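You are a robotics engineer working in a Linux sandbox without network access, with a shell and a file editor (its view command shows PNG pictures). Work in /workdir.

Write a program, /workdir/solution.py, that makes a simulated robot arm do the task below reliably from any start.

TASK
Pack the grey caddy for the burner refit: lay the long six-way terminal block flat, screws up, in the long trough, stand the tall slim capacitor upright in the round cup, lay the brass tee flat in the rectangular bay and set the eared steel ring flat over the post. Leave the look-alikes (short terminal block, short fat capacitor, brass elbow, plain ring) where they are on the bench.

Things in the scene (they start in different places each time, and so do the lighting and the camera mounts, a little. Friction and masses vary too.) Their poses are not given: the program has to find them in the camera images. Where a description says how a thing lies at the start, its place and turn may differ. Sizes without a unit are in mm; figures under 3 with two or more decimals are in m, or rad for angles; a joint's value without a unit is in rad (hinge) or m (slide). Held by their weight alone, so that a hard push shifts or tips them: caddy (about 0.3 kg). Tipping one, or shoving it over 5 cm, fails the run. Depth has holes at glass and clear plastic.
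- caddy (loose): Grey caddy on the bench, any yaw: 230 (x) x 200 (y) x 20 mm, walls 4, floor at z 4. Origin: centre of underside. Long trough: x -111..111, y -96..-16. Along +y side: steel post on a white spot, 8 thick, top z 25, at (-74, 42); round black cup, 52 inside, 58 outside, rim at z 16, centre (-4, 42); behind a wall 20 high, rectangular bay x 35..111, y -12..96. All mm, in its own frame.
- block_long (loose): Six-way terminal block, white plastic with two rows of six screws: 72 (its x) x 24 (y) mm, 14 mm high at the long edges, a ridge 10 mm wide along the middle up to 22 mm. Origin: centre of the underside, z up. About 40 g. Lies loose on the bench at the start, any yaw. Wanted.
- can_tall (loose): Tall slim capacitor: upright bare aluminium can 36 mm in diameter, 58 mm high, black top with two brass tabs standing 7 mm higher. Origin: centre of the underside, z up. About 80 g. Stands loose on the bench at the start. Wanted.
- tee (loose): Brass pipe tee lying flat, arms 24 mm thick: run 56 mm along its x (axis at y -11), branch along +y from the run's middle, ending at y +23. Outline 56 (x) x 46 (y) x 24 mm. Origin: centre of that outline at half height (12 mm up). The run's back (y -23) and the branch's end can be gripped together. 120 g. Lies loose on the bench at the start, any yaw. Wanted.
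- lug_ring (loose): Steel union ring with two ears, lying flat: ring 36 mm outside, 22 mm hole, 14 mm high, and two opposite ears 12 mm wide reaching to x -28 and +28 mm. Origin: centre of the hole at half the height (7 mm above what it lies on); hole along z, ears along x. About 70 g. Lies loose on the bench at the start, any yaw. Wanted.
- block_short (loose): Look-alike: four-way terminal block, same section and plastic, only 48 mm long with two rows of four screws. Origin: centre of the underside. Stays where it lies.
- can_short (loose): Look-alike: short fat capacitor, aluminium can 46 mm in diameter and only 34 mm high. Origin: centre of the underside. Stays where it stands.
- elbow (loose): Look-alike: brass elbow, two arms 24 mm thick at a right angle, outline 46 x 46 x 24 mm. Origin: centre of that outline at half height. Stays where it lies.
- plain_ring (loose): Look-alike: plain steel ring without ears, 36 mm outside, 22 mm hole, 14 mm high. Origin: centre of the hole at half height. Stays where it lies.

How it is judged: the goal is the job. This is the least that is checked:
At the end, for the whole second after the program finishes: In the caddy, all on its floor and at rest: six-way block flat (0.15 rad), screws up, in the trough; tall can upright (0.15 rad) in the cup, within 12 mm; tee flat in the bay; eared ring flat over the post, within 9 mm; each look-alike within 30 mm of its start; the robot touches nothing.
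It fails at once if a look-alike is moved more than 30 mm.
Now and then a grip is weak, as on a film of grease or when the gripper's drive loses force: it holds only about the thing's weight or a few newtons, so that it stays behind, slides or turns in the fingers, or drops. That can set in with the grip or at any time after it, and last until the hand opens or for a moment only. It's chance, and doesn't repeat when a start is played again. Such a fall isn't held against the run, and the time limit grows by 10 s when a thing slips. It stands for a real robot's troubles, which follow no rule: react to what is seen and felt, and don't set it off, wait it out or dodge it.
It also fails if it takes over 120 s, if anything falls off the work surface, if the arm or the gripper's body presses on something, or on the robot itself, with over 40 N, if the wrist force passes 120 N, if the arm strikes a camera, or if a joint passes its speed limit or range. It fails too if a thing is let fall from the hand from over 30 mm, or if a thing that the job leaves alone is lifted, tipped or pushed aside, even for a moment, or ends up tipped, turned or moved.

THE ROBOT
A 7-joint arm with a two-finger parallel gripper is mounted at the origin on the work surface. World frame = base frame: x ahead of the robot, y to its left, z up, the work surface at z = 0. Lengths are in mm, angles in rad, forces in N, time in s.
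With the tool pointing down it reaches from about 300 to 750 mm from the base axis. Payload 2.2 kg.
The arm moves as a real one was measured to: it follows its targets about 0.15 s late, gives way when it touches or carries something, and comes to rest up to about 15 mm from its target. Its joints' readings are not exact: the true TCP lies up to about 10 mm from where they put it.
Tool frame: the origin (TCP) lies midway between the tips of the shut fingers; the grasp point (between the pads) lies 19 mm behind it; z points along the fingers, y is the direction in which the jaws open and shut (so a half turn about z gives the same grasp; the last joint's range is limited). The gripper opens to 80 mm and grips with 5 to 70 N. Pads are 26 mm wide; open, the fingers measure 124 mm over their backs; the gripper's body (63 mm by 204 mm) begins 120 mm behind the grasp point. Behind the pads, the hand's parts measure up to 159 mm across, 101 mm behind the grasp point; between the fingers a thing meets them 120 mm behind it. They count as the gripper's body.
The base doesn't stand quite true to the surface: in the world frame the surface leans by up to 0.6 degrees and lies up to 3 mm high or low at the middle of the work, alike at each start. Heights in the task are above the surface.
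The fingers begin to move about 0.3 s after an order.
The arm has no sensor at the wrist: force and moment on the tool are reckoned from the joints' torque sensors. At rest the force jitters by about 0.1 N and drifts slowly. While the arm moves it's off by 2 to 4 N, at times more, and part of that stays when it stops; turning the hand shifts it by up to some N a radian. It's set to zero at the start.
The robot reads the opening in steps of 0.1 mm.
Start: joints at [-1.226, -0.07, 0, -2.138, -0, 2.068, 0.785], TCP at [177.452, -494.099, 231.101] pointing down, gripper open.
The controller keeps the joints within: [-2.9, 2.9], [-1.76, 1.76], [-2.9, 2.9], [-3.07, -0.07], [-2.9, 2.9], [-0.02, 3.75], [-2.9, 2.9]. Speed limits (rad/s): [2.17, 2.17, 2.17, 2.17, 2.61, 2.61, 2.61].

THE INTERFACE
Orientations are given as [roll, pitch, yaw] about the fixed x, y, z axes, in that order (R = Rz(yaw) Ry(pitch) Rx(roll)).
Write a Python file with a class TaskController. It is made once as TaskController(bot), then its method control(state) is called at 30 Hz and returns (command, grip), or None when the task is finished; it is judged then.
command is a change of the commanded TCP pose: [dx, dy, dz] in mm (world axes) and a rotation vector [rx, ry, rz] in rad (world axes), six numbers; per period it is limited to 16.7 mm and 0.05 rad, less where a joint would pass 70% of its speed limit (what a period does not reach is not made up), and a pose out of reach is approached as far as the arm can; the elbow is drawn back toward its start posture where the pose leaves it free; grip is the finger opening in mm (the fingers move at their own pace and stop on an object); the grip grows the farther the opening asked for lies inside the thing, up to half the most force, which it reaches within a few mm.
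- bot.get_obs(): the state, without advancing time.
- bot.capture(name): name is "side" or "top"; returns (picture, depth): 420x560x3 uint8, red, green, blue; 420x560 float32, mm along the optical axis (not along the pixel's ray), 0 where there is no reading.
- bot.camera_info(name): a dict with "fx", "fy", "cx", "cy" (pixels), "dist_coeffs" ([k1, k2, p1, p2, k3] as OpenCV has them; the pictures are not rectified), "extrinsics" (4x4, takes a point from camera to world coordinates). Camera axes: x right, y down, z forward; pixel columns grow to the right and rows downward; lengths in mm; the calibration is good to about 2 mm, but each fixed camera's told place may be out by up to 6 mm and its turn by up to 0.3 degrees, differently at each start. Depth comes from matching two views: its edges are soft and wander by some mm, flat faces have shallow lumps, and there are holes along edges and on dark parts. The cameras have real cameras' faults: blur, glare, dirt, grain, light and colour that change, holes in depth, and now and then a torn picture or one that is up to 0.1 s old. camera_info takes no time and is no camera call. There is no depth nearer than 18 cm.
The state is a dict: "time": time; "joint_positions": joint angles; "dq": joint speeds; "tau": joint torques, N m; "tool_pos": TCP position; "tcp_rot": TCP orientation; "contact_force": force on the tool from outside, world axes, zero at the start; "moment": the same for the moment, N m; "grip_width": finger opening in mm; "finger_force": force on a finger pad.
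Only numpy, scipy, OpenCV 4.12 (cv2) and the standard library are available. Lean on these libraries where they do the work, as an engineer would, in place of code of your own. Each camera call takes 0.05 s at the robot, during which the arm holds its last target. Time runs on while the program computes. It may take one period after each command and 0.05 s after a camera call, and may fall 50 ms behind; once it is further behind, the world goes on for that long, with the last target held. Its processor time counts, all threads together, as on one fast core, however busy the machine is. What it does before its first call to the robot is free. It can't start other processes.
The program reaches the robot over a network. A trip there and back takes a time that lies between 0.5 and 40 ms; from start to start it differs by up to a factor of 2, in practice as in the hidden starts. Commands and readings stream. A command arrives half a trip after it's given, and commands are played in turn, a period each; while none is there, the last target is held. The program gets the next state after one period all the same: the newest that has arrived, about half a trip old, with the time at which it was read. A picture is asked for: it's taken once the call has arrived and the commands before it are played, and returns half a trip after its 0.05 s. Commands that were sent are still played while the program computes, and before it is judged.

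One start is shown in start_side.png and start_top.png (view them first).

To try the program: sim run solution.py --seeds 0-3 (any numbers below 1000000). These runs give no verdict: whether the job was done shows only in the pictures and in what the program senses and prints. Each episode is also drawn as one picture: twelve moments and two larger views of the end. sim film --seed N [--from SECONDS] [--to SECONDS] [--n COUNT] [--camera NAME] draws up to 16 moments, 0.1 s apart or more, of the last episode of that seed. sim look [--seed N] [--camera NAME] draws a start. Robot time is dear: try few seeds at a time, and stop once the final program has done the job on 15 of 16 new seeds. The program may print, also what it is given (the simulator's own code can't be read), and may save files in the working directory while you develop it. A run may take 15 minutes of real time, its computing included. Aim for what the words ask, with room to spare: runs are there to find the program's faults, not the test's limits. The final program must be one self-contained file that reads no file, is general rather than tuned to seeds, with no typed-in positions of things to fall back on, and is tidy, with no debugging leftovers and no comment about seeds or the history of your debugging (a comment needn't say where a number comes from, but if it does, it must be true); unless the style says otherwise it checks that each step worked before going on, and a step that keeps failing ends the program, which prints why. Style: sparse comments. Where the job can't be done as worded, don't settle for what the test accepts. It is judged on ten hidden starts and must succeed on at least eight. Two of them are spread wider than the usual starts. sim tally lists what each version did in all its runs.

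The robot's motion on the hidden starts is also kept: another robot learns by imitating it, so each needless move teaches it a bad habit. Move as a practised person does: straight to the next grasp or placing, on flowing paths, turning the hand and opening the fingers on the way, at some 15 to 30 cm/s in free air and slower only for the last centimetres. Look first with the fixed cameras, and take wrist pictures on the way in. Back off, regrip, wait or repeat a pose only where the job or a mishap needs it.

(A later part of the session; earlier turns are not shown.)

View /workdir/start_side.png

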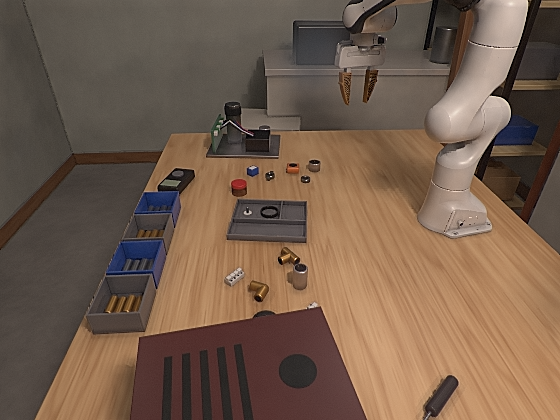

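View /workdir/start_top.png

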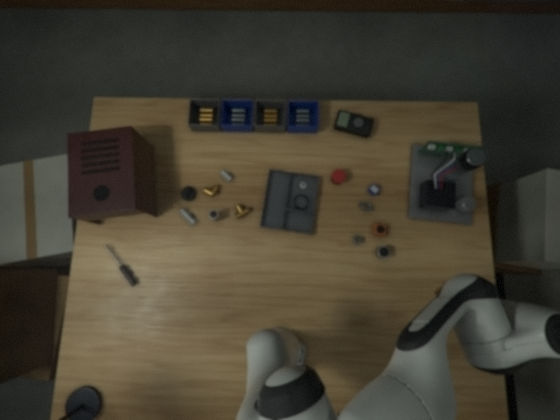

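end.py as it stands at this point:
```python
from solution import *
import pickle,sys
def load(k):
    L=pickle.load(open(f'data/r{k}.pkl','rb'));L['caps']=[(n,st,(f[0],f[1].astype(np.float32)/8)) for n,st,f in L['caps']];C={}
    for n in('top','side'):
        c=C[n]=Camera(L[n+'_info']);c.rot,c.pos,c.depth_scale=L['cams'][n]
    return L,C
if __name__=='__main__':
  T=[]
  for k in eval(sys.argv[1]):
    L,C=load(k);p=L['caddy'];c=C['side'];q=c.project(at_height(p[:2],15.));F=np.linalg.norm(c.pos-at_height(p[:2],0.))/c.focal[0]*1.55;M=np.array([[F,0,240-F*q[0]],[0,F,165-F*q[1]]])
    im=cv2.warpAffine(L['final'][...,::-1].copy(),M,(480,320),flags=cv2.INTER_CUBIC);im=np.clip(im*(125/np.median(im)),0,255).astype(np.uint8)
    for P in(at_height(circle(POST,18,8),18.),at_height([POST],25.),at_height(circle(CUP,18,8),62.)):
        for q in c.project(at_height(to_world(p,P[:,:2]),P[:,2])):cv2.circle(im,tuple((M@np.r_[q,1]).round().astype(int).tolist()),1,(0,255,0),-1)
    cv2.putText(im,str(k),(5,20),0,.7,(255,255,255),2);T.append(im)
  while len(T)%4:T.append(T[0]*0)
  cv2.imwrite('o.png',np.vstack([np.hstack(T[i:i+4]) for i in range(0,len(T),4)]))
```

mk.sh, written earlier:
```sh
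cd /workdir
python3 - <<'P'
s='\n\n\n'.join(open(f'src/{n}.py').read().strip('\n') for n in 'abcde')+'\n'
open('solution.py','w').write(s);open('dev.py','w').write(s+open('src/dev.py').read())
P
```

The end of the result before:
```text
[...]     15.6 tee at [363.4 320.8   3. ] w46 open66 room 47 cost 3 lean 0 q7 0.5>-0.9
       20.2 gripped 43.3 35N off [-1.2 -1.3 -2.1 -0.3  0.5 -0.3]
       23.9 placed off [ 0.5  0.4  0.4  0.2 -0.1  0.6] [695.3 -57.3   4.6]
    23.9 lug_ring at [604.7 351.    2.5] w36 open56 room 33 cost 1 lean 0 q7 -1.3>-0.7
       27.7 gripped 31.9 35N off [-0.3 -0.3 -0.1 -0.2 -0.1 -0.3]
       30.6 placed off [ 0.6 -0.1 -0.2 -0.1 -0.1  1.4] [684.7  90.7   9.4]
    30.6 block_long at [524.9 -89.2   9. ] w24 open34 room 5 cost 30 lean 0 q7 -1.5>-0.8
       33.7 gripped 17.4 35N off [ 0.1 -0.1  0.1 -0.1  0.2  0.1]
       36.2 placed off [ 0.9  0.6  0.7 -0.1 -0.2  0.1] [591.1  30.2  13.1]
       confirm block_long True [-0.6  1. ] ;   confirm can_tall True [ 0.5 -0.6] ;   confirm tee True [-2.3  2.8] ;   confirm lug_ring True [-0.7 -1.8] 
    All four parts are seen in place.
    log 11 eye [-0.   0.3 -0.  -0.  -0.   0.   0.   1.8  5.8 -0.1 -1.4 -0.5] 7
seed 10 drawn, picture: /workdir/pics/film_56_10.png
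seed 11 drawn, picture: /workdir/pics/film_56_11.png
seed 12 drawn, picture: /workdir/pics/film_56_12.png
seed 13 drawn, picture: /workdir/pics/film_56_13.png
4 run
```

```bash
cd /workdir; export OMP_NUM_THREADS=1 OPENBLAS_NUM_THREADS=1; python3 end.py "[10,12,9,11]"; cp o.png o1.png; cat > rv.py <<'E'
from end import *
def looks(k):
    L,C=load(k);tops=[c[2] for c in L['caps'] if c[0]=='top'];cam=C['top'];t0=View(cam,*merge_frames(tops[:6]))
    return L,C,t0,[View(cam,*merge_frames(tops[i:i+4])) for i in range(6,len(tops)-3,4)]
if __name__=='__main__':
  TP={n:Template(k) for n,k in KINDS.items()};T=[]
  for k,I in eval(sys.argv[1]):
    L,C,t0,V=looks(k);cad=caddy_from_above(t0,rough_caddy(t0));lies=identify(t0,relief_of(t0,cad),TP)
    for i in I:
        v=V[i];lk=SecondLook(t0,cad,[lies[n] for n in JOBS],v,cad,TP);print(k,i,lk.caddy-cad);G=Grid((250,790),(-470,470),1.5).xy[::-1,::-1]
        O=v.camera.sample(lk.relief,G,10.);P=v.camera.sample(v.picture,G,10.)
        T.append(np.hstack([P[...,::-1]*130/np.median(P)]+[np.dstack([128+O[...,c]*s]*3) for c,s in((0,150),(3,5))]).clip(0,255).astype(np.uint8))
  cv2.imwrite('o.png',np.vstack(T))
E
python3 rv.py "[(10,[0]),(12,[0,1,2]),(11,[0])]"
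```

View /workdir/o1.png

View /workdir/o.png

```text
10 0 [0. 0. 0.]
12 0 [0. 0. 0.]
12 1 [ 8.94935907  3.63994803 -0.05668216]
12 2 [8.06373812 8.59007643 0.01374232]
11 0 [0. 0. 0.]
```

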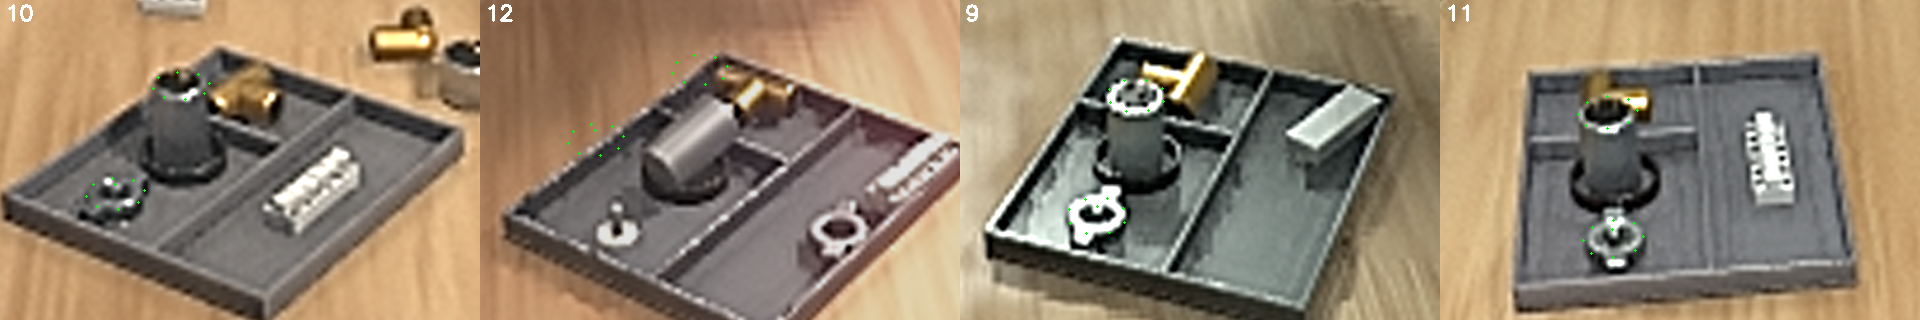

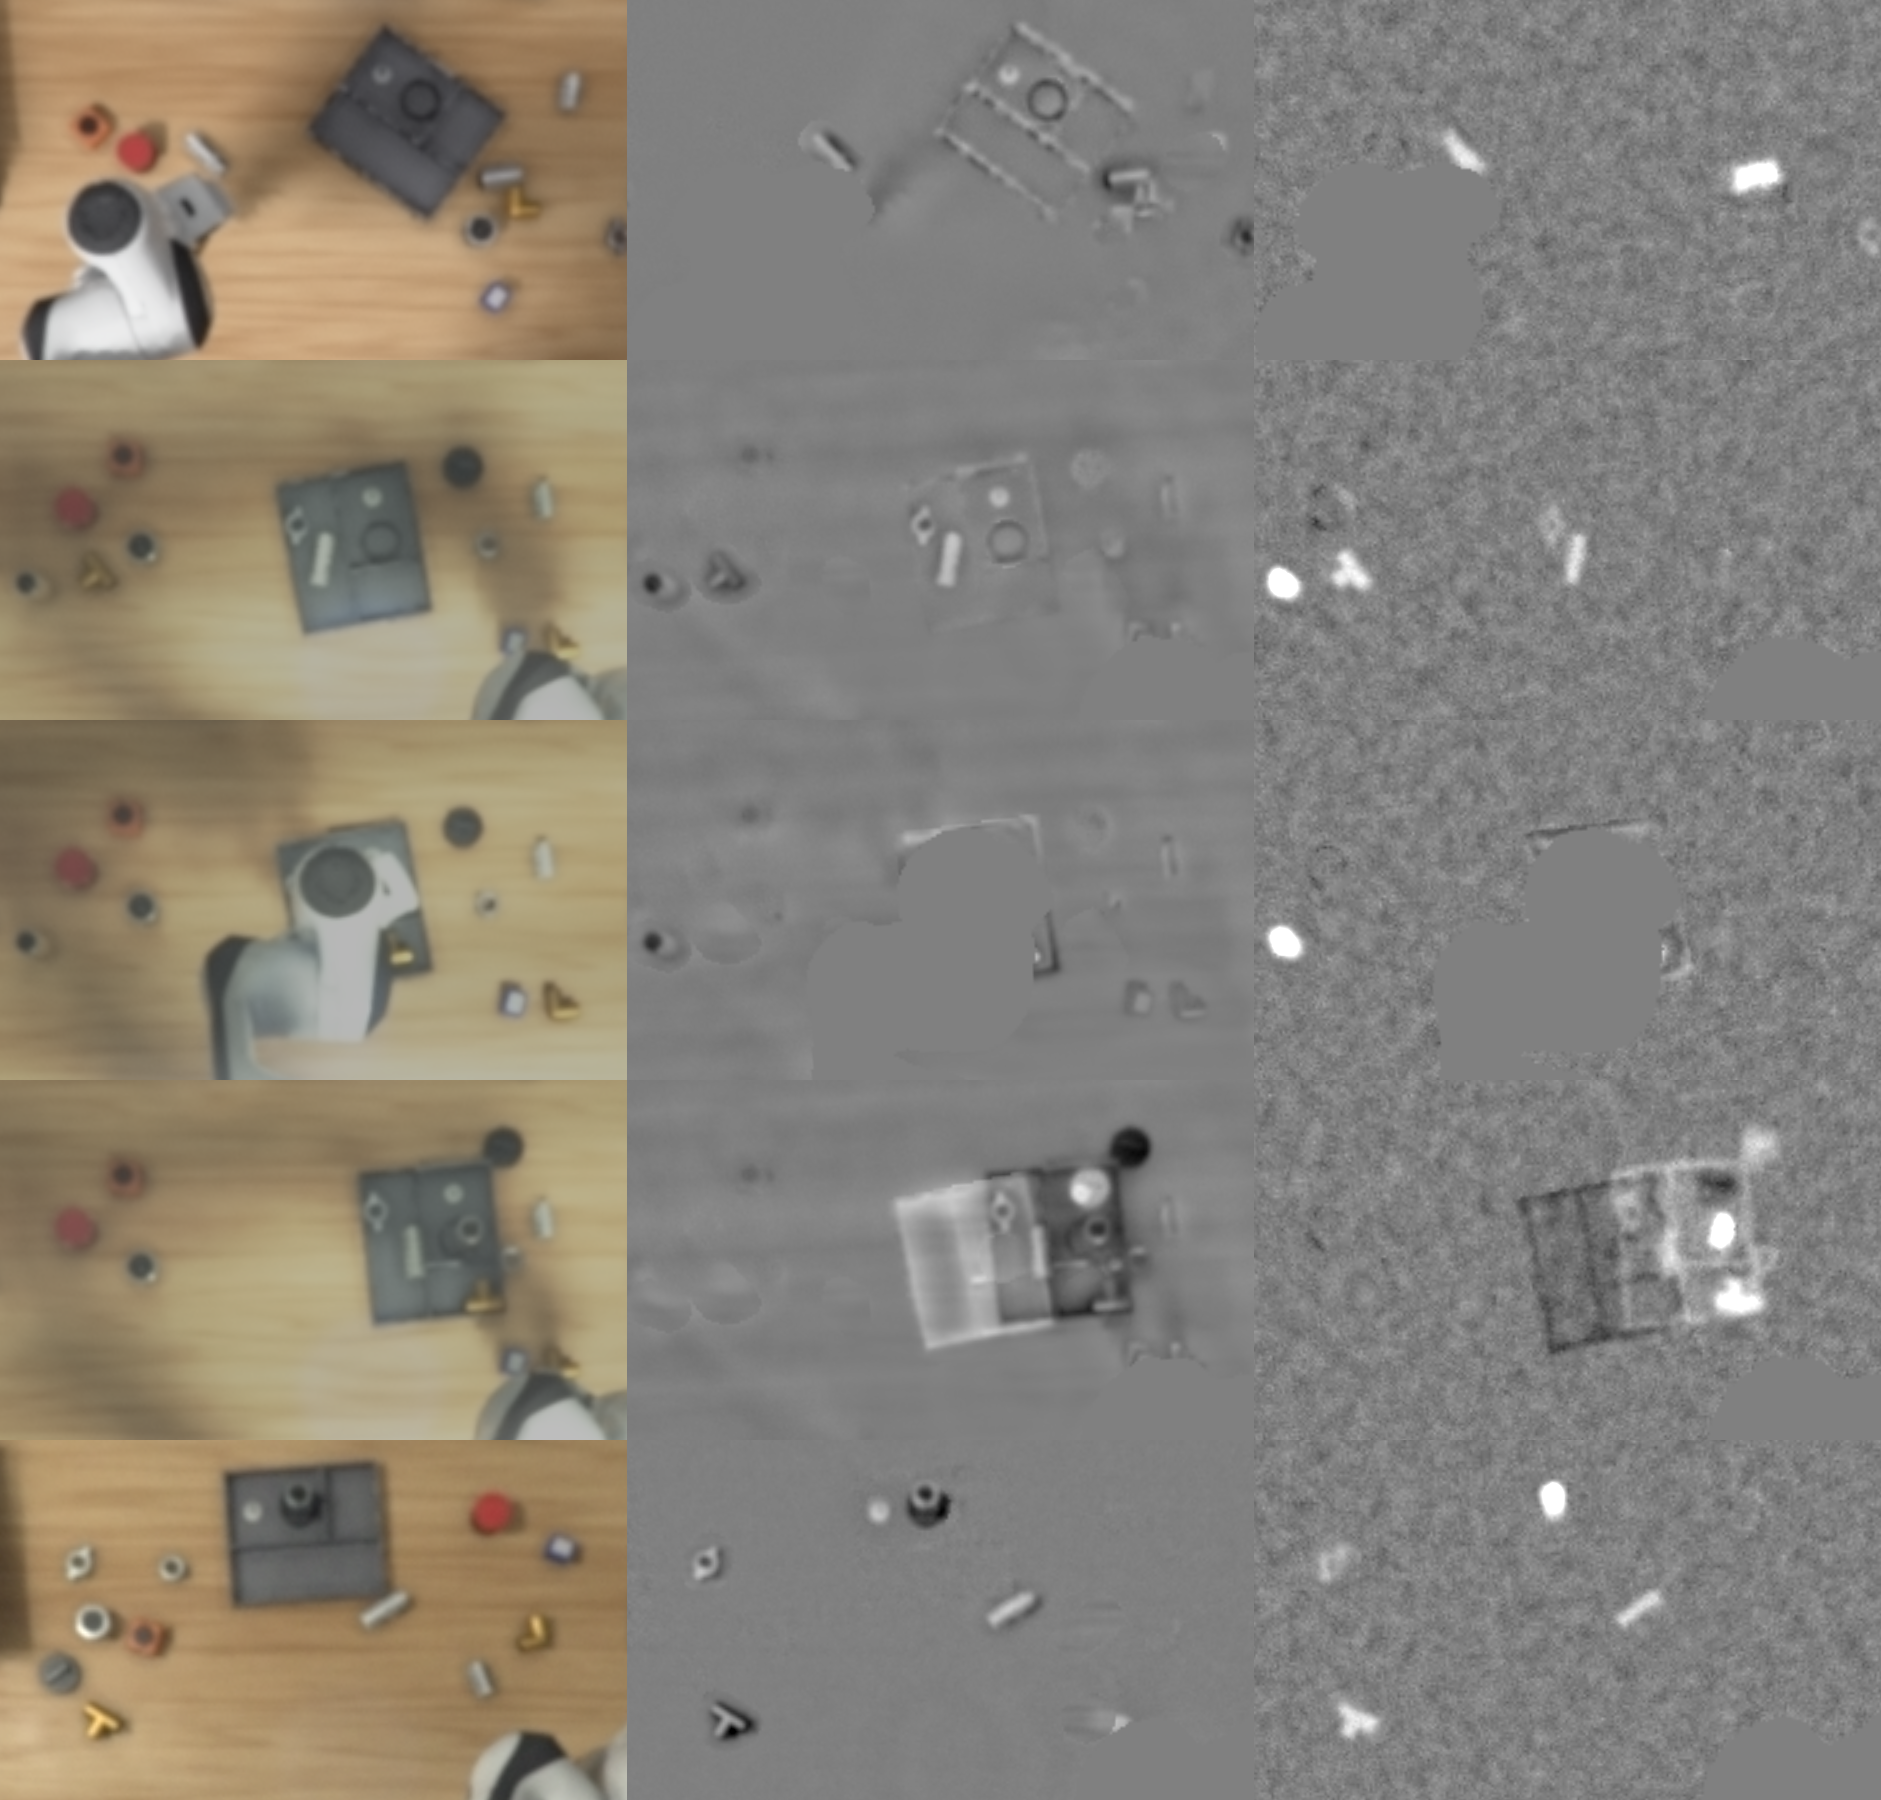

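```bash
cd /workdir; export OMP_NUM_THREADS=1 OPENBLAS_NUM_THREADS=1; cat > bh.py <<'E'
from rv import *
TP={n:Template(k) for n,k in KINDS.items()}
def st(cam,rel,lie):
    return [round(float(cam.sample(rel,to_world(lie.pose,Grid((-28,29),(-w,w+1),1).xy),lie.base+18.)[...,3].mean()),1) for w in(12,22)]
for k,i,xy in [(k,-1,None) for k in (0,1,2,3,4,5,6,7,10,11)]+[(9,0,(330,36)),(9,1,(345,45)),(11,0,(535,-106))]:
    L,C,t0,V=looks(k);cad=caddy_from_above(t0,rough_caddy(t0));rel=relief_of(t0,cad);lies=identify(t0,rel,TP);lk=SecondLook(t0,cad,[lies[n] for n in JOBS],V[i],cad,TP)
    lie,h,sh=lk.examine('block_long',np.array(xy,float) if xy else L['parts']['block_long'][:2],18.,[]);print(k,i,round(h,1),round(sh,2),st(t0.camera,lk.relief,lie),'start',st(t0.camera,rel,lies['block_long']))
E
python3 bh.py
```

```text
0 -1 14.0 0.87 [15.0, 9.9] start [16.1, 11.7]
1 -1 14.1 0.51 [15.2, 10.1] start [17.2, 12.3]
2 -1 14.0 0.93 [15.2, 9.6] start [13.8, 8.9]
3 -1 13.8 0.94 [15.2, 10.5] start [15.0, 9.9]
4 -1 12.1 0.89 [12.7, 8.2] start [13.6, 8.6]
5 -1 13.4 0.82 [13.9, 9.0] start [16.6, 11.0]
6 -1 11.9 0.7 [12.9, 8.6] start [15.3, 10.3]
7 -1 13.1 0.57 [14.7, 9.8] start [14.4, 9.5]
10 -1 12.5 0.92 [13.7, 8.9] start [15.2, 10.6]
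11 -1 14.8 0.72 [15.8, 10.8] start [13.5, 8.7]
9 0 16.1 0.59 [17.3, 12.2] start [14.6, 9.5]
9 1 14.9 0.56 [15.8, 11.0] start [14.6, 9.5]
11 0 12.8 0.96 [13.2, 8.2] start [13.5, 8.7]
```

```bash
cd /workdir && cat mk.sh && wc -l src/*.py && cat src/a.py src/b.py
```

```bash
cd /workdir && cat src/c.py src/d.py
```

```bash
cd /workdir && cat src/e.py src/dev.py src/drop.py
```

```text
cd /workdir
python3 - <<'P'
s='\n\n\n'.join(open(f'src/{n}.py').read().strip('\n') for n in 'abcde')+'\n'
open('solution.py','w').write(s);open('dev.py','w').write(s+open('src/dev.py').read())
P
  358 src/a.py
  269 src/b.py
  144 src/c.py
  217 src/d.py
   47 src/dev.py
   15 src/drop.py
  371 src/e.py
 1421 total
"""Packs the caddy: finds the parts with the top camera and steers the fingers by the side camera."""
from collections import deque
from dataclasses import dataclass
from functools import cache
from itertools import product

import cv2
import numpy as np
from scipy import ndimage, optimize
from scipy.spatial.transform import Rotation

cv2.setNumThreads(1)

# All positions are in the bench frame: the base frame, levelled so that the bench is z = 0.
BENCH_TILT = Rotation.from_rotvec([-0.0057, 0.0085, 0.0]).as_matrix()
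BENCH_SHIFT = np.array([500.0, 0.0, 0.0]) - BENCH_TILT @ [500.0, 0.0, 2.0]


class Failure(Exception):
    pass


def rot2(angle):
    c, s = np.cos(angle), np.sin(angle)
    return np.array([[c, -s], [s, c]])


def turn(rotvec):
    return cv2.Rodrigues(np.array(rotvec, float))[0]


def wrap(angle, period=2 * np.pi):
    return (angle + period / 2) % period - period / 2


def at_height(xy, z):
    xy = np.asarray(xy, float)
    return np.concatenate([xy, np.broadcast_to(z, xy.shape[:-1])[..., None]], -1)


def blur(image, sigma):
    return cv2.GaussianBlur(image.astype(np.float32), (0, 0), sigma)


def masked_blur(image, mask, sigma):
    weight = mask.astype(np.float32)
    if image.ndim == 3:
        return blur(image * weight[..., None], sigma) / (blur(weight, sigma)[..., None] + 1e-6)
    return blur(image * weight, sigma) / (blur(weight, sigma) + 1e-6)


def lookup(image, uv):
    uv = uv.astype(np.float32)
    return cv2.remap(image, uv[..., 0], uv[..., 1], cv2.INTER_LINEAR, borderMode=cv2.BORDER_REPLICATE)


def colour_features(picture):
    """Log brightness, blueness and redness; the last two hardly change in shadow."""
    r, g, b = cv2.split(np.log(picture.astype(np.float32) + 4))
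    return np.dstack([(r + g + b) / 3, b - (r + g) / 2, r - g])


@dataclass
class Pose:
    pos: np.ndarray
    rot: np.ndarray

    @staticmethod
    def flat(pose, z):
        """From (x, y, yaw) and a height."""
        return Pose(at_height(pose[:2], z), turn([0, 0, pose[2]]))

    def apply(self, points):
        return points @ self.rot.T + self.pos

    def inverse(self):
        return Pose(-self.pos @ self.rot, self.rot.T)

    def __matmul__(self, other):
        return Pose(self.apply(other.pos), self.rot @ other.rot)

    def nudged(self, change):
        return Pose(self.pos + change[:3], turn(change[3:]) @ self.rot)

    def minus(self, other):
        return np.r_[self.pos - other.pos, Rotation.from_matrix(self.rot @ other.rot.T).as_rotvec()]

    def way_out(self):
        """The direction nearest to up in which a hand slides off what is between its jaws."""
        up = [0, 0, 1] - self.rot[2, 1] * self.rot[:, 1]
        return up / np.linalg.norm(up)

    def backed(self, distance):
        return Pose(self.pos + distance * self.way_out(), self.rot)


class Grid:
    """A raster over the bench: rows run along x, columns along y."""

    def __init__(self, x, y, step):
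        self.origin, self.step = np.array([x[0], y[0]], float), step
        self.xy = np.dstack(np.meshgrid(np.arange(*x, step), np.arange(*y, step), indexing="ij")).astype(float)
        self.shape = self.xy.shape[:2]

    def lookup(self, image, xy):
        return lookup(image, ((xy - self.origin) / self.step)[..., ::-1])


WORK = Grid((200, 840), (-560, 560), 4)


class Camera:
    def __init__(self, info):
        self.focal = np.array([info["fx"], info["fy"]])
        self.centre = np.array([info["cx"], info["cy"]])
        self.distortion = np.asarray(info["dist_coeffs"], float)
        pose = np.asarray(info["extrinsics"], float)
        self.rot, self.pos = BENCH_TILT @ pose[:3, :3], BENCH_TILT @ pose[:3, 3] + BENCH_SHIFT
        self.depth_scale = 1.0
        matrix = np.array([[info["fx"], 0, info["cx"]], [0, info["fy"], info["cy"]], [0, 0, 1]])
        pixels = np.dstack(np.meshgrid(np.arange(560.0), np.arange(420.0)))
        rays = cv2.undistortPoints(pixels.reshape(-1, 1, 2), matrix, self.distortion)
        self.rays = at_height(rays.reshape(420, 560, 2), 1.0).astype(np.float32)

    def project(self, points):
        local = (points - self.pos) @ self.rot
        xy = local[..., :2] / local[..., 2:]
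        if self.distortion.any():
            k1, k2, p1, p2, k3 = self.distortion
            r2 = (xy**2).sum(-1, keepdims=True)
            xy = xy * (1 + r2 * (k1 + r2 * (k2 + r2 * k3)) + 2 * (xy @ [p2, p1])[..., None]) + r2 * [p2, p1]
        return xy * self.focal + self.centre

    def sample(self, image, xy, z=0.0):
        return lookup(image, self.project(at_height(xy, z)))

    def cloud(self, depth):
        return (self.rays * (depth * self.depth_scale)[..., None]) @ self.rot.T.astype(np.float32) + self.pos

    def level(self, depth, trust):
        """Turn the camera until the bench is level; `trust` weighs its depth against its told height."""
        points = self.cloud(depth)[::2, ::2][depth[::2, ::2] > 0]
        points = points[(abs(points - [455, 0, 0]) < [305, 480, 30]).all(1)]
        design = at_height(points[:, :2] - self.pos[:2], 1.0)
        keep = np.ones(len(points), bool)
        for _ in range(6):
            plane = np.linalg.lstsq(design[keep], points[keep, 2], rcond=None)[0]
            misfit = points[:, 2] - design @ plane
            keep = abs(misfit) < 2 * misfit[keep].std()
        self.rot = turn([-plane[1], plane[0], 0]) @ self.rot
        measured = self.pos[2] - plane[2]
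        self.pos[2] -= trust * plane[2]
        self.depth_scale *= self.pos[2] / measured

    def move(self, pivot, shift, yaw=0.0, scale=1.0):
        pivot, spin = at_height(pivot, 0.0), turn([0, 0, yaw])
        self.pos = pivot + scale * spin @ (self.pos - pivot) + at_height(shift, 0.0)
        self.rot = spin @ self.rot
        self.depth_scale *= scale


def merge_frames(frames):
    """Average frames, leaving out torn pixels and depth holes."""
    pictures = np.array([f[0] for f in frames], np.float32)
    if len(frames) > 2:
        pictures = np.sort(pictures, 0)[len(frames) // 3:-(len(frames) // 3)]
    depths = np.array([f[1] for f in frames])
    count = (depths > 0).sum(0)
    return pictures.mean(0), np.where(2 * count >= len(frames), depths.sum(0) / np.maximum(count, 1), 0).astype(np.float32)


class View:
    """What one camera shows. `layers` holds brightness, blueness, redness and height per pixel."""

    def __init__(self, camera, picture, depth):
        self.camera, self.picture, self.seen = camera, picture, depth > 0
        self.points = camera.cloud(depth)
        height = self.points[..., 2].astype(np.float32)
        filled = masked_blur(height, self.seen, 1.5)
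        self.layers = np.dstack([colour_features(picture), np.where(self.seen, height, filled)])

    def raised(self, grid):
        return blur(self.camera.sample(self.layers[..., 3].copy(), grid.xy), 4 / grid.step) > 4.5


# ---------------------------------------------------------------- the caddy

FLOOR = 4.0
POST, CUP = np.array([-74.0, 42.0]), np.array([-4.0, 42.0])
WALLS = [((-113, -98), (113, -98)), ((-113, 98), (113, 98)), ((-113, -98), (-113, 98)),
         ((113, -98), (113, 98)), ((-113, -14), (113, -14)), ((33, -14), (33, 98))]


def box(xy, x0, x1, y0, y1):
    return (xy[..., 0] >= x0) & (xy[..., 0] <= x1) & (xy[..., 1] >= y0) & (xy[..., 1] <= y1)


def disc(xy, radius, centre=(0, 0)):
    return np.linalg.norm(xy - centre, axis=-1) <= radius


def circle(centre, radius, count=24):
    angles = np.linspace(0, 2 * np.pi, count, endpoint=False)
    return np.asarray(centre) + radius * np.c_[np.cos(angles), np.sin(angles)]


def to_world(pose, xy):
    return np.asarray(xy, float) @ rot2(pose[2]).T + pose[:2]


def to_local(pose, xy):
    return (xy - pose[:2]) @ rot2(pose[2])


def polish(cost, start, steps):
    simplex = np.vstack([np.zeros(len(start)), np.eye(len(start))])
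    found = optimize.minimize(lambda u: cost(start + u * steps), simplex[0], method="Nelder-Mead",
                              options=dict(initial_simplex=simplex, xatol=0.04, fatol=np.inf, maxfev=120))
    return start + found.x * steps, found.fun


def rough_caddy(top):
    """The caddy is the large grey rectangle on the wood; its white spot and black cup give its turn."""
    grid = Grid((200, 840), (-400, 400), 4)
    layers = top.camera.sample(top.layers, grid.xy, 14.0)
    grey = layers[..., 1] - layers[..., 2]
    grey = np.where(layers[..., 3] < 25, grey - np.median(grey), 0).astype(np.float32)
    local = Grid((-168, 169), (-168, 169), 4).xy
    best = (-np.inf,)
    for yaw in np.arange(0, np.pi, np.pi / 36):
        xy = local @ rot2(yaw)
        inside, outer = box(xy, -115, 115, -100, 100), box(xy, -133, 133, -118, 118)
        kernel = inside / inside.sum() - (outer & ~inside) / (outer & ~inside).sum()
        score = cv2.filter2D(grey, -1, kernel.astype(np.float32), borderType=cv2.BORDER_CONSTANT)
        cell = np.unravel_index(score.argmax(), score.shape)
        if score[cell] > best[0]:
            best = (score[cell], *grid.xy[cell], yaw)
    if best[0] < 0.05:
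        raise Failure("the caddy is not in view")
    bright = top.layers[..., 0].copy()

    def marks(pose):
        spot, cup = (top.camera.sample(bright, to_world(pose, c)[None], 8.0).mean()
                     for c in (circle(POST, 9), circle(CUP, 27)))
        return spot - cup

    return max((np.array(best[1:]) + [0, 0, k * np.pi / 2] for k in range(4)), key=marks)


def caddy_faces():
    """Flat faces of the caddy as (corners, normal, label); faces with one label share a colour."""
    faces = []
    for index, (a, b) in enumerate(WALLS):
        low, high = np.array(a) - 2.0, np.array(b) + 2.0
        corners = np.array([low, [high[0], low[1]], high, [low[0], high[1]]])
        faces.append((at_height(corners, 20.0), np.array([0, 0, 1.0]), 2))
        for k, normal in enumerate([(0, -1), (1, 0), (0, 1), (-1, 0)]):
            p, q = corners[k], corners[(k + 1) % 4]
            if np.linalg.norm(p - q) > 5:
                foot = 0.0 if index < 4 and p @ normal > 0 else 4.0
                faces.append((at_height([p, q, q, p], [foot, foot, 20, 20]), at_height(normal, 0.0), 5 + k))
    return faces


class CaddyFit:
    """Fits the caddy's pose by drawing it as a camera would see it, with the colours left free."""

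    FACES = caddy_faces()
    FINE = 4

    def __init__(self, view, pose, sharpness, brightness=1.0, ignore=None):
        self.camera, self.sharpness = view.camera, sharpness
        rim = self.pixels(pose, at_height([(x, y) for x in (-127, 127) for y in (-112, 112)] * 2, np.repeat([0, 20], 4)))
        self.low = np.maximum(rim.min(0).astype(int), 0)
        high = np.minimum(rim.max(0).astype(int) + 2, [560, 420])
        self.size = high - self.low
        window = np.s_[self.low[1]:high[1], self.low[0]:high[0]]
        inside = cv2.fillConvexPoly(np.zeros(self.size[::-1], np.uint8), cv2.convexHull((rim - self.low).astype(np.int32)), 1)
        self.mask = (inside > 0) & (view.layers[window][..., 3] < 30)
        if ignore is not None:
            self.mask &= ~ignore[window]
        self.data = blur(view.layers[window][..., :3], 0.6)[self.mask] @ [[brightness, 0], [0, 1.5], [0, -1.5]]

    def pixels(self, pose, points):
        return self.camera.project(at_height(to_world(pose, points[:, :2]), points[:, 2]))

    def draw(self, pose):
        labels = np.zeros(self.size[::-1] * self.FINE, np.uint8)

        def fill(points, label):
            uv = (self.pixels(pose, points) - self.low + 0.5) * self.FINE - 0.5
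            cv2.fillConvexPoly(labels, cv2.convexHull(np.round(uv * 16).astype(np.int32)), label, shift=4)

        eye = at_height(to_local(pose, self.camera.pos[:2]), self.camera.pos[2])
        fill(at_height([(-115, -100), (115, -100), (115, 100), (-115, 100)], 4.0), 1)
        fill(at_height(circle(POST, 14), 4.0), 3)
        for z in (4.0, 8.0, 12.0, 16.0):
            uv = (self.pixels(pose, at_height(circle(CUP, 27.5), z)) - self.low + 0.5) * self.FINE - 0.5
            cv2.polylines(labels, [np.round(uv * 16).astype(np.int32)], True, 4, 3, shift=4)
        fill(at_height(np.tile(circle(POST, 4, 8), (2, 1)), np.repeat([4.0, 25.0], 8)), 9)
        for corners, normal, label in sorted(self.FACES, key=lambda face: face[2] == 2):
            if (eye - corners[0]) @ normal > 0:
                fill(corners, label)
        shares = [cv2.resize(cv2.compare(labels, k, cv2.CMP_EQ), tuple(self.size), interpolation=cv2.INTER_AREA) for k in range(10)]
        return blur(np.dstack(shares), self.sharpness)[self.mask] / 255

    def refine(self, pose, rounds):
        steps = np.diag([1.5, 1.5, 0.012])
        for _ in range(rounds):
            shares = self.draw(pose)
            colours = np.linalg.solve(shares.T @ shares + 1e-3 * np.eye(10), shares.T @ self.data)
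            misfit = (self.data - shares @ colours).ravel()
            slopes = np.stack([((self.draw(pose + s) - self.draw(pose - s)) @ colours).ravel() / 2 for s in steps], 1)
            weight = 1 / np.sqrt(1 + (misfit / (2 * misfit.std())) ** 2)
            pose = pose + 1.3 * np.linalg.lstsq(slopes * weight[:, None], misfit * weight, rcond=None)[0] @ steps
        return pose


def caddy_by_colour(top, rough, ignore=None):
    """Shadows mislead the blurred top view, so this leaves brightness out."""
    return CaddyFit(top, rough, 1.5, 0.0, ignore).refine(rough, 5)


def caddy_from_above(top, rough):
    """Blends the outline's place with the white spot's."""
    pose = caddy_by_colour(top, rough)
    bright = top.layers[..., 0].copy()
    xy = Grid((-24, 25), (-24, 25), 2).xy
    spot = blur(disc(xy, 14) & ~disc(xy, 4), 2.5)[disc(xy, 24)]
    spot -= spot.mean()
    post = to_world(pose, POST)
    seen, _ = polish(lambda c: -top.camera.sample(bright, xy + c, 4.0)[disc(xy, 24)] @ spot, post, 2.0)
    return pose + [*(0.4 * np.clip(seen - post, -5, 5)), 0]


def match_grain(top, side):
    """Turn and scale the side camera until the wood grain, which runs along y, matches the top view."""
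    grid = Grid((150, 800), (-480, 480), 2.5)
    bare = ~ndimage.binary_dilation(top.raised(grid) | side.raised(grid), iterations=7)

    def grain(view, sigma):
        bright = view.camera.sample(view.layers[..., 0].copy(), grid.xy)
        return np.clip(masked_blur(bright, bare, sigma) - masked_blur(bright, bare, 6), -0.06, 0.06)

    wanted, got = grain(top, 0.8), grain(side, 1.6)
    got *= wanted[bare].std() / got[bare].std()
    pivot = np.array([500.0, 0.0])
    arm = grid.xy - pivot
    terms = np.dstack([np.ones(grid.shape), -arm[..., 1], arm[..., 0]])
    prior = np.diag(1 / np.array([6.0, 0.005, 0.004]) ** 2)
    fit = np.zeros(3)
    for _ in range(8):
        moved = grid.lookup(got, grid.xy - (terms @ fit)[..., None] * [1, 0])
        slopes = (np.gradient(moved + wanted, 2 * grid.step, axis=0)[..., None] * terms)[bare]
        misfit = (moved - wanted)[bare]
        noise = 60 * misfit.var()
        fit += np.linalg.solve(slopes.T @ slopes / noise + prior, slopes.T @ misfit / noise - prior @ fit)
    side.camera.move(pivot, (fit[0], 0.0), fit[1], 1 + fit[2])
# ---------------------------------------------------------------- the parts

PATCH = Grid((-48, 49), (-48, 49), 3)


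def block_shapes(half):
    return lambda p: [box(p, -half, half, -12, 12), box(p, -half, half, -5, 5)]


def can_shapes(radius):
    return lambda p: [disc(p, radius), disc(p, radius - 5)]


def fallen_can_shapes(p):
    return [box(p, -30, 30, -18, 18), box(p, -29, 29, -8, 8)]


def ring_shapes(reach):
    return lambda p: [(disc(p, 18) | box(p, -reach, reach, -6, 6)) & ~disc(p, 11), disc(p, 11)]


def tee_shapes(p):
    return [box(p, -28, 28, -23, 1) | box(p, -12, 12, -11, 23), box(p, -28, 28, -16, -6), box(p, -5, 5, -6, 23)]


def elbow_shapes(p):
    outline = box(p, -11, 23, -23, 1) | box(p, -23, 1, -11, 23) | disc(p, 12, (-11, -11))
    return [outline, box(p, -11, 22, -16, -6), box(p, -16, -6, -11, 22)]


@dataclass
class Kind:
    family: str
    shapes: callable    # outline first, then inner markings
    height: float
    level: float        # height at which the outline is seen
    period: float       # the turn after which it looks the same; 0 if round


KINDS = {
    "block_long": Kind("block", block_shapes(36), 22, 14, np.pi),
    "block_short": Kind("block", block_shapes(24), 22, 14, np.pi),
    "can_tall": Kind("can", can_shapes(18), 65, 58, 0),
    "can_short": Kind("can", can_shapes(23), 41, 34, 0),
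    "tee": Kind("brass", tee_shapes, 24, 17, 2 * np.pi),
    "elbow": Kind("brass", elbow_shapes, 24, 17, 2 * np.pi),
    "lug_ring": Kind("ring", ring_shapes(28), 14, 12, np.pi),
    "plain_ring": Kind("ring", ring_shapes(0), 14, 12, 0),
    "can_fallen": Kind("roll", fallen_can_shapes, 36, 26, np.pi),
}

# How much brightness, blueness, redness and height count in each family's fit.
CUE_SHARES = {"block": (0.05, 0.6, 0.25, 0.1), "can": (0.5, 0.15, 0.1, 0.25),
              "brass": (0.4, 0.2, 0.0, 0.4), "ring": (0.1, 0.6, 0.27, 0.03), "roll": (0.15, 0.25, 0.1, 0.5)}
CUE_NOISE = np.array([0.01, 0.02, 0.02, 2.0])

# Typical brightness, blueness, redness and height at a thing's middle, and their spread.
BLOCK_TRAITS = ((0.05, 0.25, -0.11, 17.5), (0.2, 0.08, 0.05, 2.5))
BRASS_TRAITS = ((-0.25, -0.16, 0.03, 22.5), (0.25, 0.04, 0.05, 2.5))
RING_TRAITS = ((-0.15, 0.2, -0.08, 8.0), (0.2, 0.07, 0.04, 2.5))
TRAITS = {
    "block_long": BLOCK_TRAITS, "block_short": BLOCK_TRAITS, "tee": BRASS_TRAITS, "elbow": BRASS_TRAITS,
    "lug_ring": RING_TRAITS, "plain_ring": RING_TRAITS,
    "can_tall": ((-0.3, 0.22, -0.09, 58.0), (0.3, 0.08, 0.06, 4.0)),
    "can_short": ((-0.5, 0.25, -0.1, 34.5), (0.3, 0.08, 0.06, 3.0)),
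}


def detail(image, step):
    """Drops the slow changes of brightness, which are mostly shadows."""
    return image - blur(image, 7 / step)


class Template:
    """A part's blurred shapes. Its score is how much of a patch they explain, colours left free."""

    def __init__(self, kind):
        self.kind, self.shares = kind, np.array(CUE_SHARES[kind.family])
        fine = Grid((-49, 50), (-49, 50), 1).xy
        self.yaws = np.arange(0, kind.period - 0.01, np.pi / 18) if kind.period else np.zeros(1)
        self.bases = np.array([self.basis(kind.shapes(fine @ rot2(yaw))) for yaw in self.yaws])
        self.floor = np.full(self.bases.shape[1], -np.inf)
        self.floor[-1] = 0
        if kind.family == "brass":
            self.floor[:2] = 0

    def basis(self, shapes):
        soft = [blur(s, 4.5)[1::3, 1::3] for s in shapes]
        shining = soft[1:] if self.kind.family == "brass" else soft
        rows = []
        for cue, images in enumerate([[detail(s, 3) for s in shining], soft, soft, soft[:1]]):
            q, r = np.linalg.qr(np.stack([image.ravel() for image in images], 1))
            rows += [np.outer(column, np.arange(4) == cue).ravel() for column in (q * np.sign(np.diag(r))).T]
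        return np.array(rows, np.float32)

    def explained(self, products):
        return (np.maximum(products, self.floor) ** 2).sum(-1)

    def fit(self, camera, relief, xy, seen_at, base=0.0, reach=12):
        """Best pose near `xy`, a blob's place as seen at height `seen_at`, and the share it explains."""
        level = base + self.kind.level
        xy = camera.pos[:2] + (xy - camera.pos[:2]) * (camera.pos[2] - level) / (camera.pos[2] - seen_at)

        def patch_at(points):
            patch = camera.sample(relief, points, level) * weights
            patch[..., 0] = detail(patch[..., 0], 3)
            return patch

        weights = np.float32(1)
        energy = (patch_at(PATCH.xy + xy)[disc(PATCH.xy, 33)] ** 2).mean(0)
        weights = np.sqrt(self.shares / (energy + CUE_NOISE**2)).astype(np.float32)
        wide = patch_at(Grid((-48 - reach, 49 + reach), (-48 - reach, 49 + reach), 3).xy + xy)
        windows = np.lib.stride_tricks.sliding_window_view(wide, PATCH.shape + (4,))
        count, size = windows.shape[0], self.bases.shape[-1]
        products = windows.reshape(-1, size) @ self.bases.reshape(-1, size).T
        score = self.explained(products.reshape(count, count, len(self.yaws), -1))
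        i, j, k = np.unravel_index(score.argmax(), score.shape)
        pose, cost = polish(lambda p: -self.explained(self.bases[0] @ patch_at(to_world(p, PATCH.xy)).ravel()),
                            np.r_[xy + np.array([i, j]) * 3 - reach, self.yaws[k]],
                            np.array([2.0, 2.0, 0.08 if self.kind.period else 0.0]))
        return pose, -cost / ((patch_at(PATCH.xy + pose[:2]) ** 2)[disc(PATCH.xy, 42)].sum() + 1e-6)


OUTLINES = {name: (lambda xy: xy[kind.shapes(xy)[0]])(Grid((-40, 41), (-40, 41), 1).xy) for name, kind in KINDS.items()}


def hull_of(shape):
    """Corners of a part, in its own frame."""
    rim = cv2.approxPolyDP(cv2.convexHull(OUTLINES[shape].astype(np.float32)), 1.0, True)[:, 0]
    return np.vstack([at_height(rim, 0.0), at_height(rim, float(KINDS[shape].height))])


@dataclass
class Lie:
    """How a part lies: the shape it shows, its (x, y, yaw) and the height it rests at."""

    shape: str
    pose: np.ndarray
    base: float = 0.0

    def solid(self):
        return Pose.flat(self.pose, self.base).apply(hull_of(self.shape))

    def outline(self):
        return to_world(self.pose, OUTLINES[self.shape])

    def frame(self):
        """The part's own frame, from its underside. A fallen can has its top along x."""
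        flat = Pose.flat(self.pose, self.base)
        return flat @ Pose(np.array([-29.0, 0, 18]), turn([0, np.pi / 2, 0])) if self.shape == "can_fallen" else flat


def pixels_of(camera, lies, margin):
    mask = np.zeros((420, 560), np.uint8)
    for lie in lies:
        cv2.fillConvexPoly(mask, cv2.convexHull(np.round(camera.project(lie.solid())).astype(np.int32)), 1)
    return cv2.dilate(mask, cv2.getStructuringElement(cv2.MORPH_ELLIPSE, (2 * margin + 1,) * 2)) > 0


def relief_of(top, caddy):
    """The top view's layers, less those of the bare bench around each pixel."""
    near = (abs(top.points[..., :2] - [520, 0]) < [400, 640]).all(-1) & top.seen
    bare = near & (abs(blur(top.layers[..., 3], 1.0)) < 6) & ~box(to_local(caddy, top.points[..., :2]), -122, 122, -107, 107)
    for _ in range(2):
        relief = top.layers - masked_blur(top.layers, ndimage.binary_erosion(bare, iterations=2), 7)
        bare &= abs(blur(relief[..., 1] - relief[..., 2], 1.0)) < 0.07
    relief[box(to_local(caddy, top.points[..., :2]), -124, 124, -109, 109) & top.seen] = 0
    return relief


def find_blobs(top, relief):
    """Places (as seen at z = 12) of the small things that stand out from the bench."""
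    layers = top.camera.sample(relief, WORK.xy, 12.0)
    height = layers[..., 3]
    large = ndimage.binary_opening(height > 8, np.ones((21, 21))) | (height > 85)
    free = ~ndimage.binary_dilation(large, iterations=2)
    strength = blur((np.clip(height, -15, 30) / 20 + np.clip(layers[..., 1] - layers[..., 2], 0, 0.4) / 0.4) * free, 3.0)
    peaks = (strength == ndimage.maximum_filter(strength, 11)) & (strength > 0.25)
    return WORK.xy[peaks & box(WORK.xy, 240, 760, -500, 500)]


def identify(top, relief, templates):
    """How each wanted part and look-alike lies."""
    blobs = find_blobs(top, relief)
    cost = np.full((len(TRAITS), len(blobs)), 100.0)
    names, poses = list(TRAITS), {}
    for j, xy in enumerate(blobs):
        core = top.camera.sample(relief, PATCH.xy + xy, 12.0)[disc(PATCH.xy, 17)]
        traits = np.r_[core.mean(0)[:3], np.percentile(core[:, 3], 80)]
        traits[1] = max(traits[1], BRASS_TRAITS[0][1])
        for i, (name, (typical, spread)) in enumerate(TRAITS.items()):
            unlike = (((traits - typical) / spread) ** 2).sum() / 2
            if unlike < 15:
                poses[i, j], share = templates[name].fit(top.camera, relief, xy, 12.0)
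                cost[i, j] = unlike + 40 * (1 - share)
    rows, columns = optimize.linear_sum_assignment(cost)
    return {names[i]: Lie(names[i], poses[i, j]) for i, j in zip(rows, columns) if (i, j) in poses}


# The range of mean heights that the depth picture gives over each shape's outline when it lies flat.
SEEN_HEIGHTS = {"block_long": (9, 17.5), "can_tall": (35, 60), "tee": (11, 22), "lug_ring": (4, 11.5), "can_fallen": (18, 34)}


class SecondLook:
    """A later top view, less the start's view without the wanted parts; only they stand out in it."""

    def __init__(self, start, start_caddy, start_lies, view, caddy, templates):
        self.camera, self.templates = view.camera, templates
        arm = ndimage.binary_dilation((view.layers[..., 3] > 100) | (start.layers[..., 3] > 100), iterations=4)
        self.hidden = arm | ndimage.binary_opening(~view.seen, iterations=2)
        was = pixels_of(self.camera, start_lies, 4)
        bare = ~was & ndimage.binary_erosion(abs(blur(start.layers[..., 3], 1.0)) < 5, iterations=2)
        empty = np.where(was[..., None], masked_blur(start.layers, bare, 5), start.layers)
        rays = self.camera.cloud(np.ones(was.shape, np.float32)) - self.camera.pos
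        ground = self.camera.pos[:2] + rays[..., :2] * ((8 - self.camera.pos[2]) / rays[..., 2:])
        local = to_local(start_caddy, ground)
        marks = disc(local, 24, POST) | disc(local, 36, CUP)
        empty[marks, :3] = masked_blur(start.layers, ~marks & box(local, -105, 25, -5, 90), 5)[marks, :3]

        changed = ndimage.binary_dilation(abs(blur(view.layers[..., 3] - start.layers[..., 3], 1.0)) > 5, iterations=3)
        before, after = caddy_by_colour(start, start_caddy, changed), caddy_by_colour(view, caddy, changed | arm)
        self.caddy = start_caddy
        if (abs(after - before) > [3, 3, 0.025]).any():
            self.caddy = start_caddy + after - before
            near = box(to_local(self.caddy, ground), -125, 125, -110, 110) | box(local, -125, 125, -110, 110)
            empty[near] = self.camera.sample(empty, to_world(start_caddy, to_local(self.caddy, ground)), 8.0)[near]
        relief = view.layers - empty
        still = ndimage.binary_erosion((abs(blur(relief[..., 3], 1.0)) < 4) & ~self.hidden, iterations=2)
        self.relief = np.where(self.hidden[..., None], 0, relief - masked_blur(relief, still, 7))

    def sees(self, lie):
        return self.hidden[pixels_of(self.camera, [lie], 1)].mean() < 0.1

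    def examine(self, shape, xy, seen_at, others):
        """The best fit of a shape near `xy`, its mean height and the share of the picture it explains."""
        relief = np.where(pixels_of(self.camera, others, 1)[..., None], 0, self.relief)
        base = FLOOR if box(to_local(self.caddy, xy), -113, 113, -98, 98) else 0.0
        pose, share = self.templates[shape].fit(self.camera, relief, xy, seen_at, base)
        lie = Lie(shape, pose, base)
        return lie, self.camera.sample(relief, lie.outline()[None], base + KINDS[shape].level)[..., 3].mean(), share

    def search(self, shapes, others):
        """The likeliest (lie, mean height) of a lost part, or None."""
        relief = np.where(pixels_of(self.camera, others, 3)[..., None], 0, self.relief)
        layers = self.camera.sample(relief, WORK.xy, 15.0)
        strength = blur(np.clip(layers[..., 3], -10, 25) / 20 + np.minimum(abs(layers[..., 1] - layers[..., 2]), 0.3), 3.0)
        peaks = (strength == ndimage.maximum_filter(strength, 11)) & (strength > 0.17)
        best, found = 0.0, None
        for xy, shape in product(WORK.xy[peaks][np.argsort(-strength[peaks])[:3]], shapes):
            lie, height, share = self.examine(shape, xy, 15.0, others)
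            low, high = SEEN_HEIGHTS[shape]
            score = share * (1 if height <= high else 0.6) * min(height / low, 1.5)
            if height >= low and score > best:
                best, found = score, (lie, height)
        return found


def black_end(lie, views):
    """A fallen can's lie, turned so that its x points to the black top. Each camera judges the end it sees."""
    votes = 0.0
    for view, sign in product(views, (1, -1)):
        face = Pose.flat(lie.pose, lie.base).apply(np.array([(29 * sign, y, 18 + z) for y, z in circle((0, 0), 7, 12)]))
        toward = view.camera.pos - face[0]
        facing = sign * toward[:2] @ rot2(lie.pose[2])[:, 0] / np.linalg.norm(toward)
        uv = view.camera.project(face)[None]
        if facing > 0.1 and np.median(lookup(view.layers, uv)[..., 3]) < lie.base + 45:
            around = view.camera.sample(view.layers, to_world(lie.pose, circle((0, 0), 55))[None])[..., 0]
            votes += sign * facing * (np.median(around) - np.median(lookup(view.layers, uv)[..., 0]) - 0.6)
    return Lie(lie.shape, lie.pose + [0, 0, np.pi * (votes < 0)], lie.base)
```

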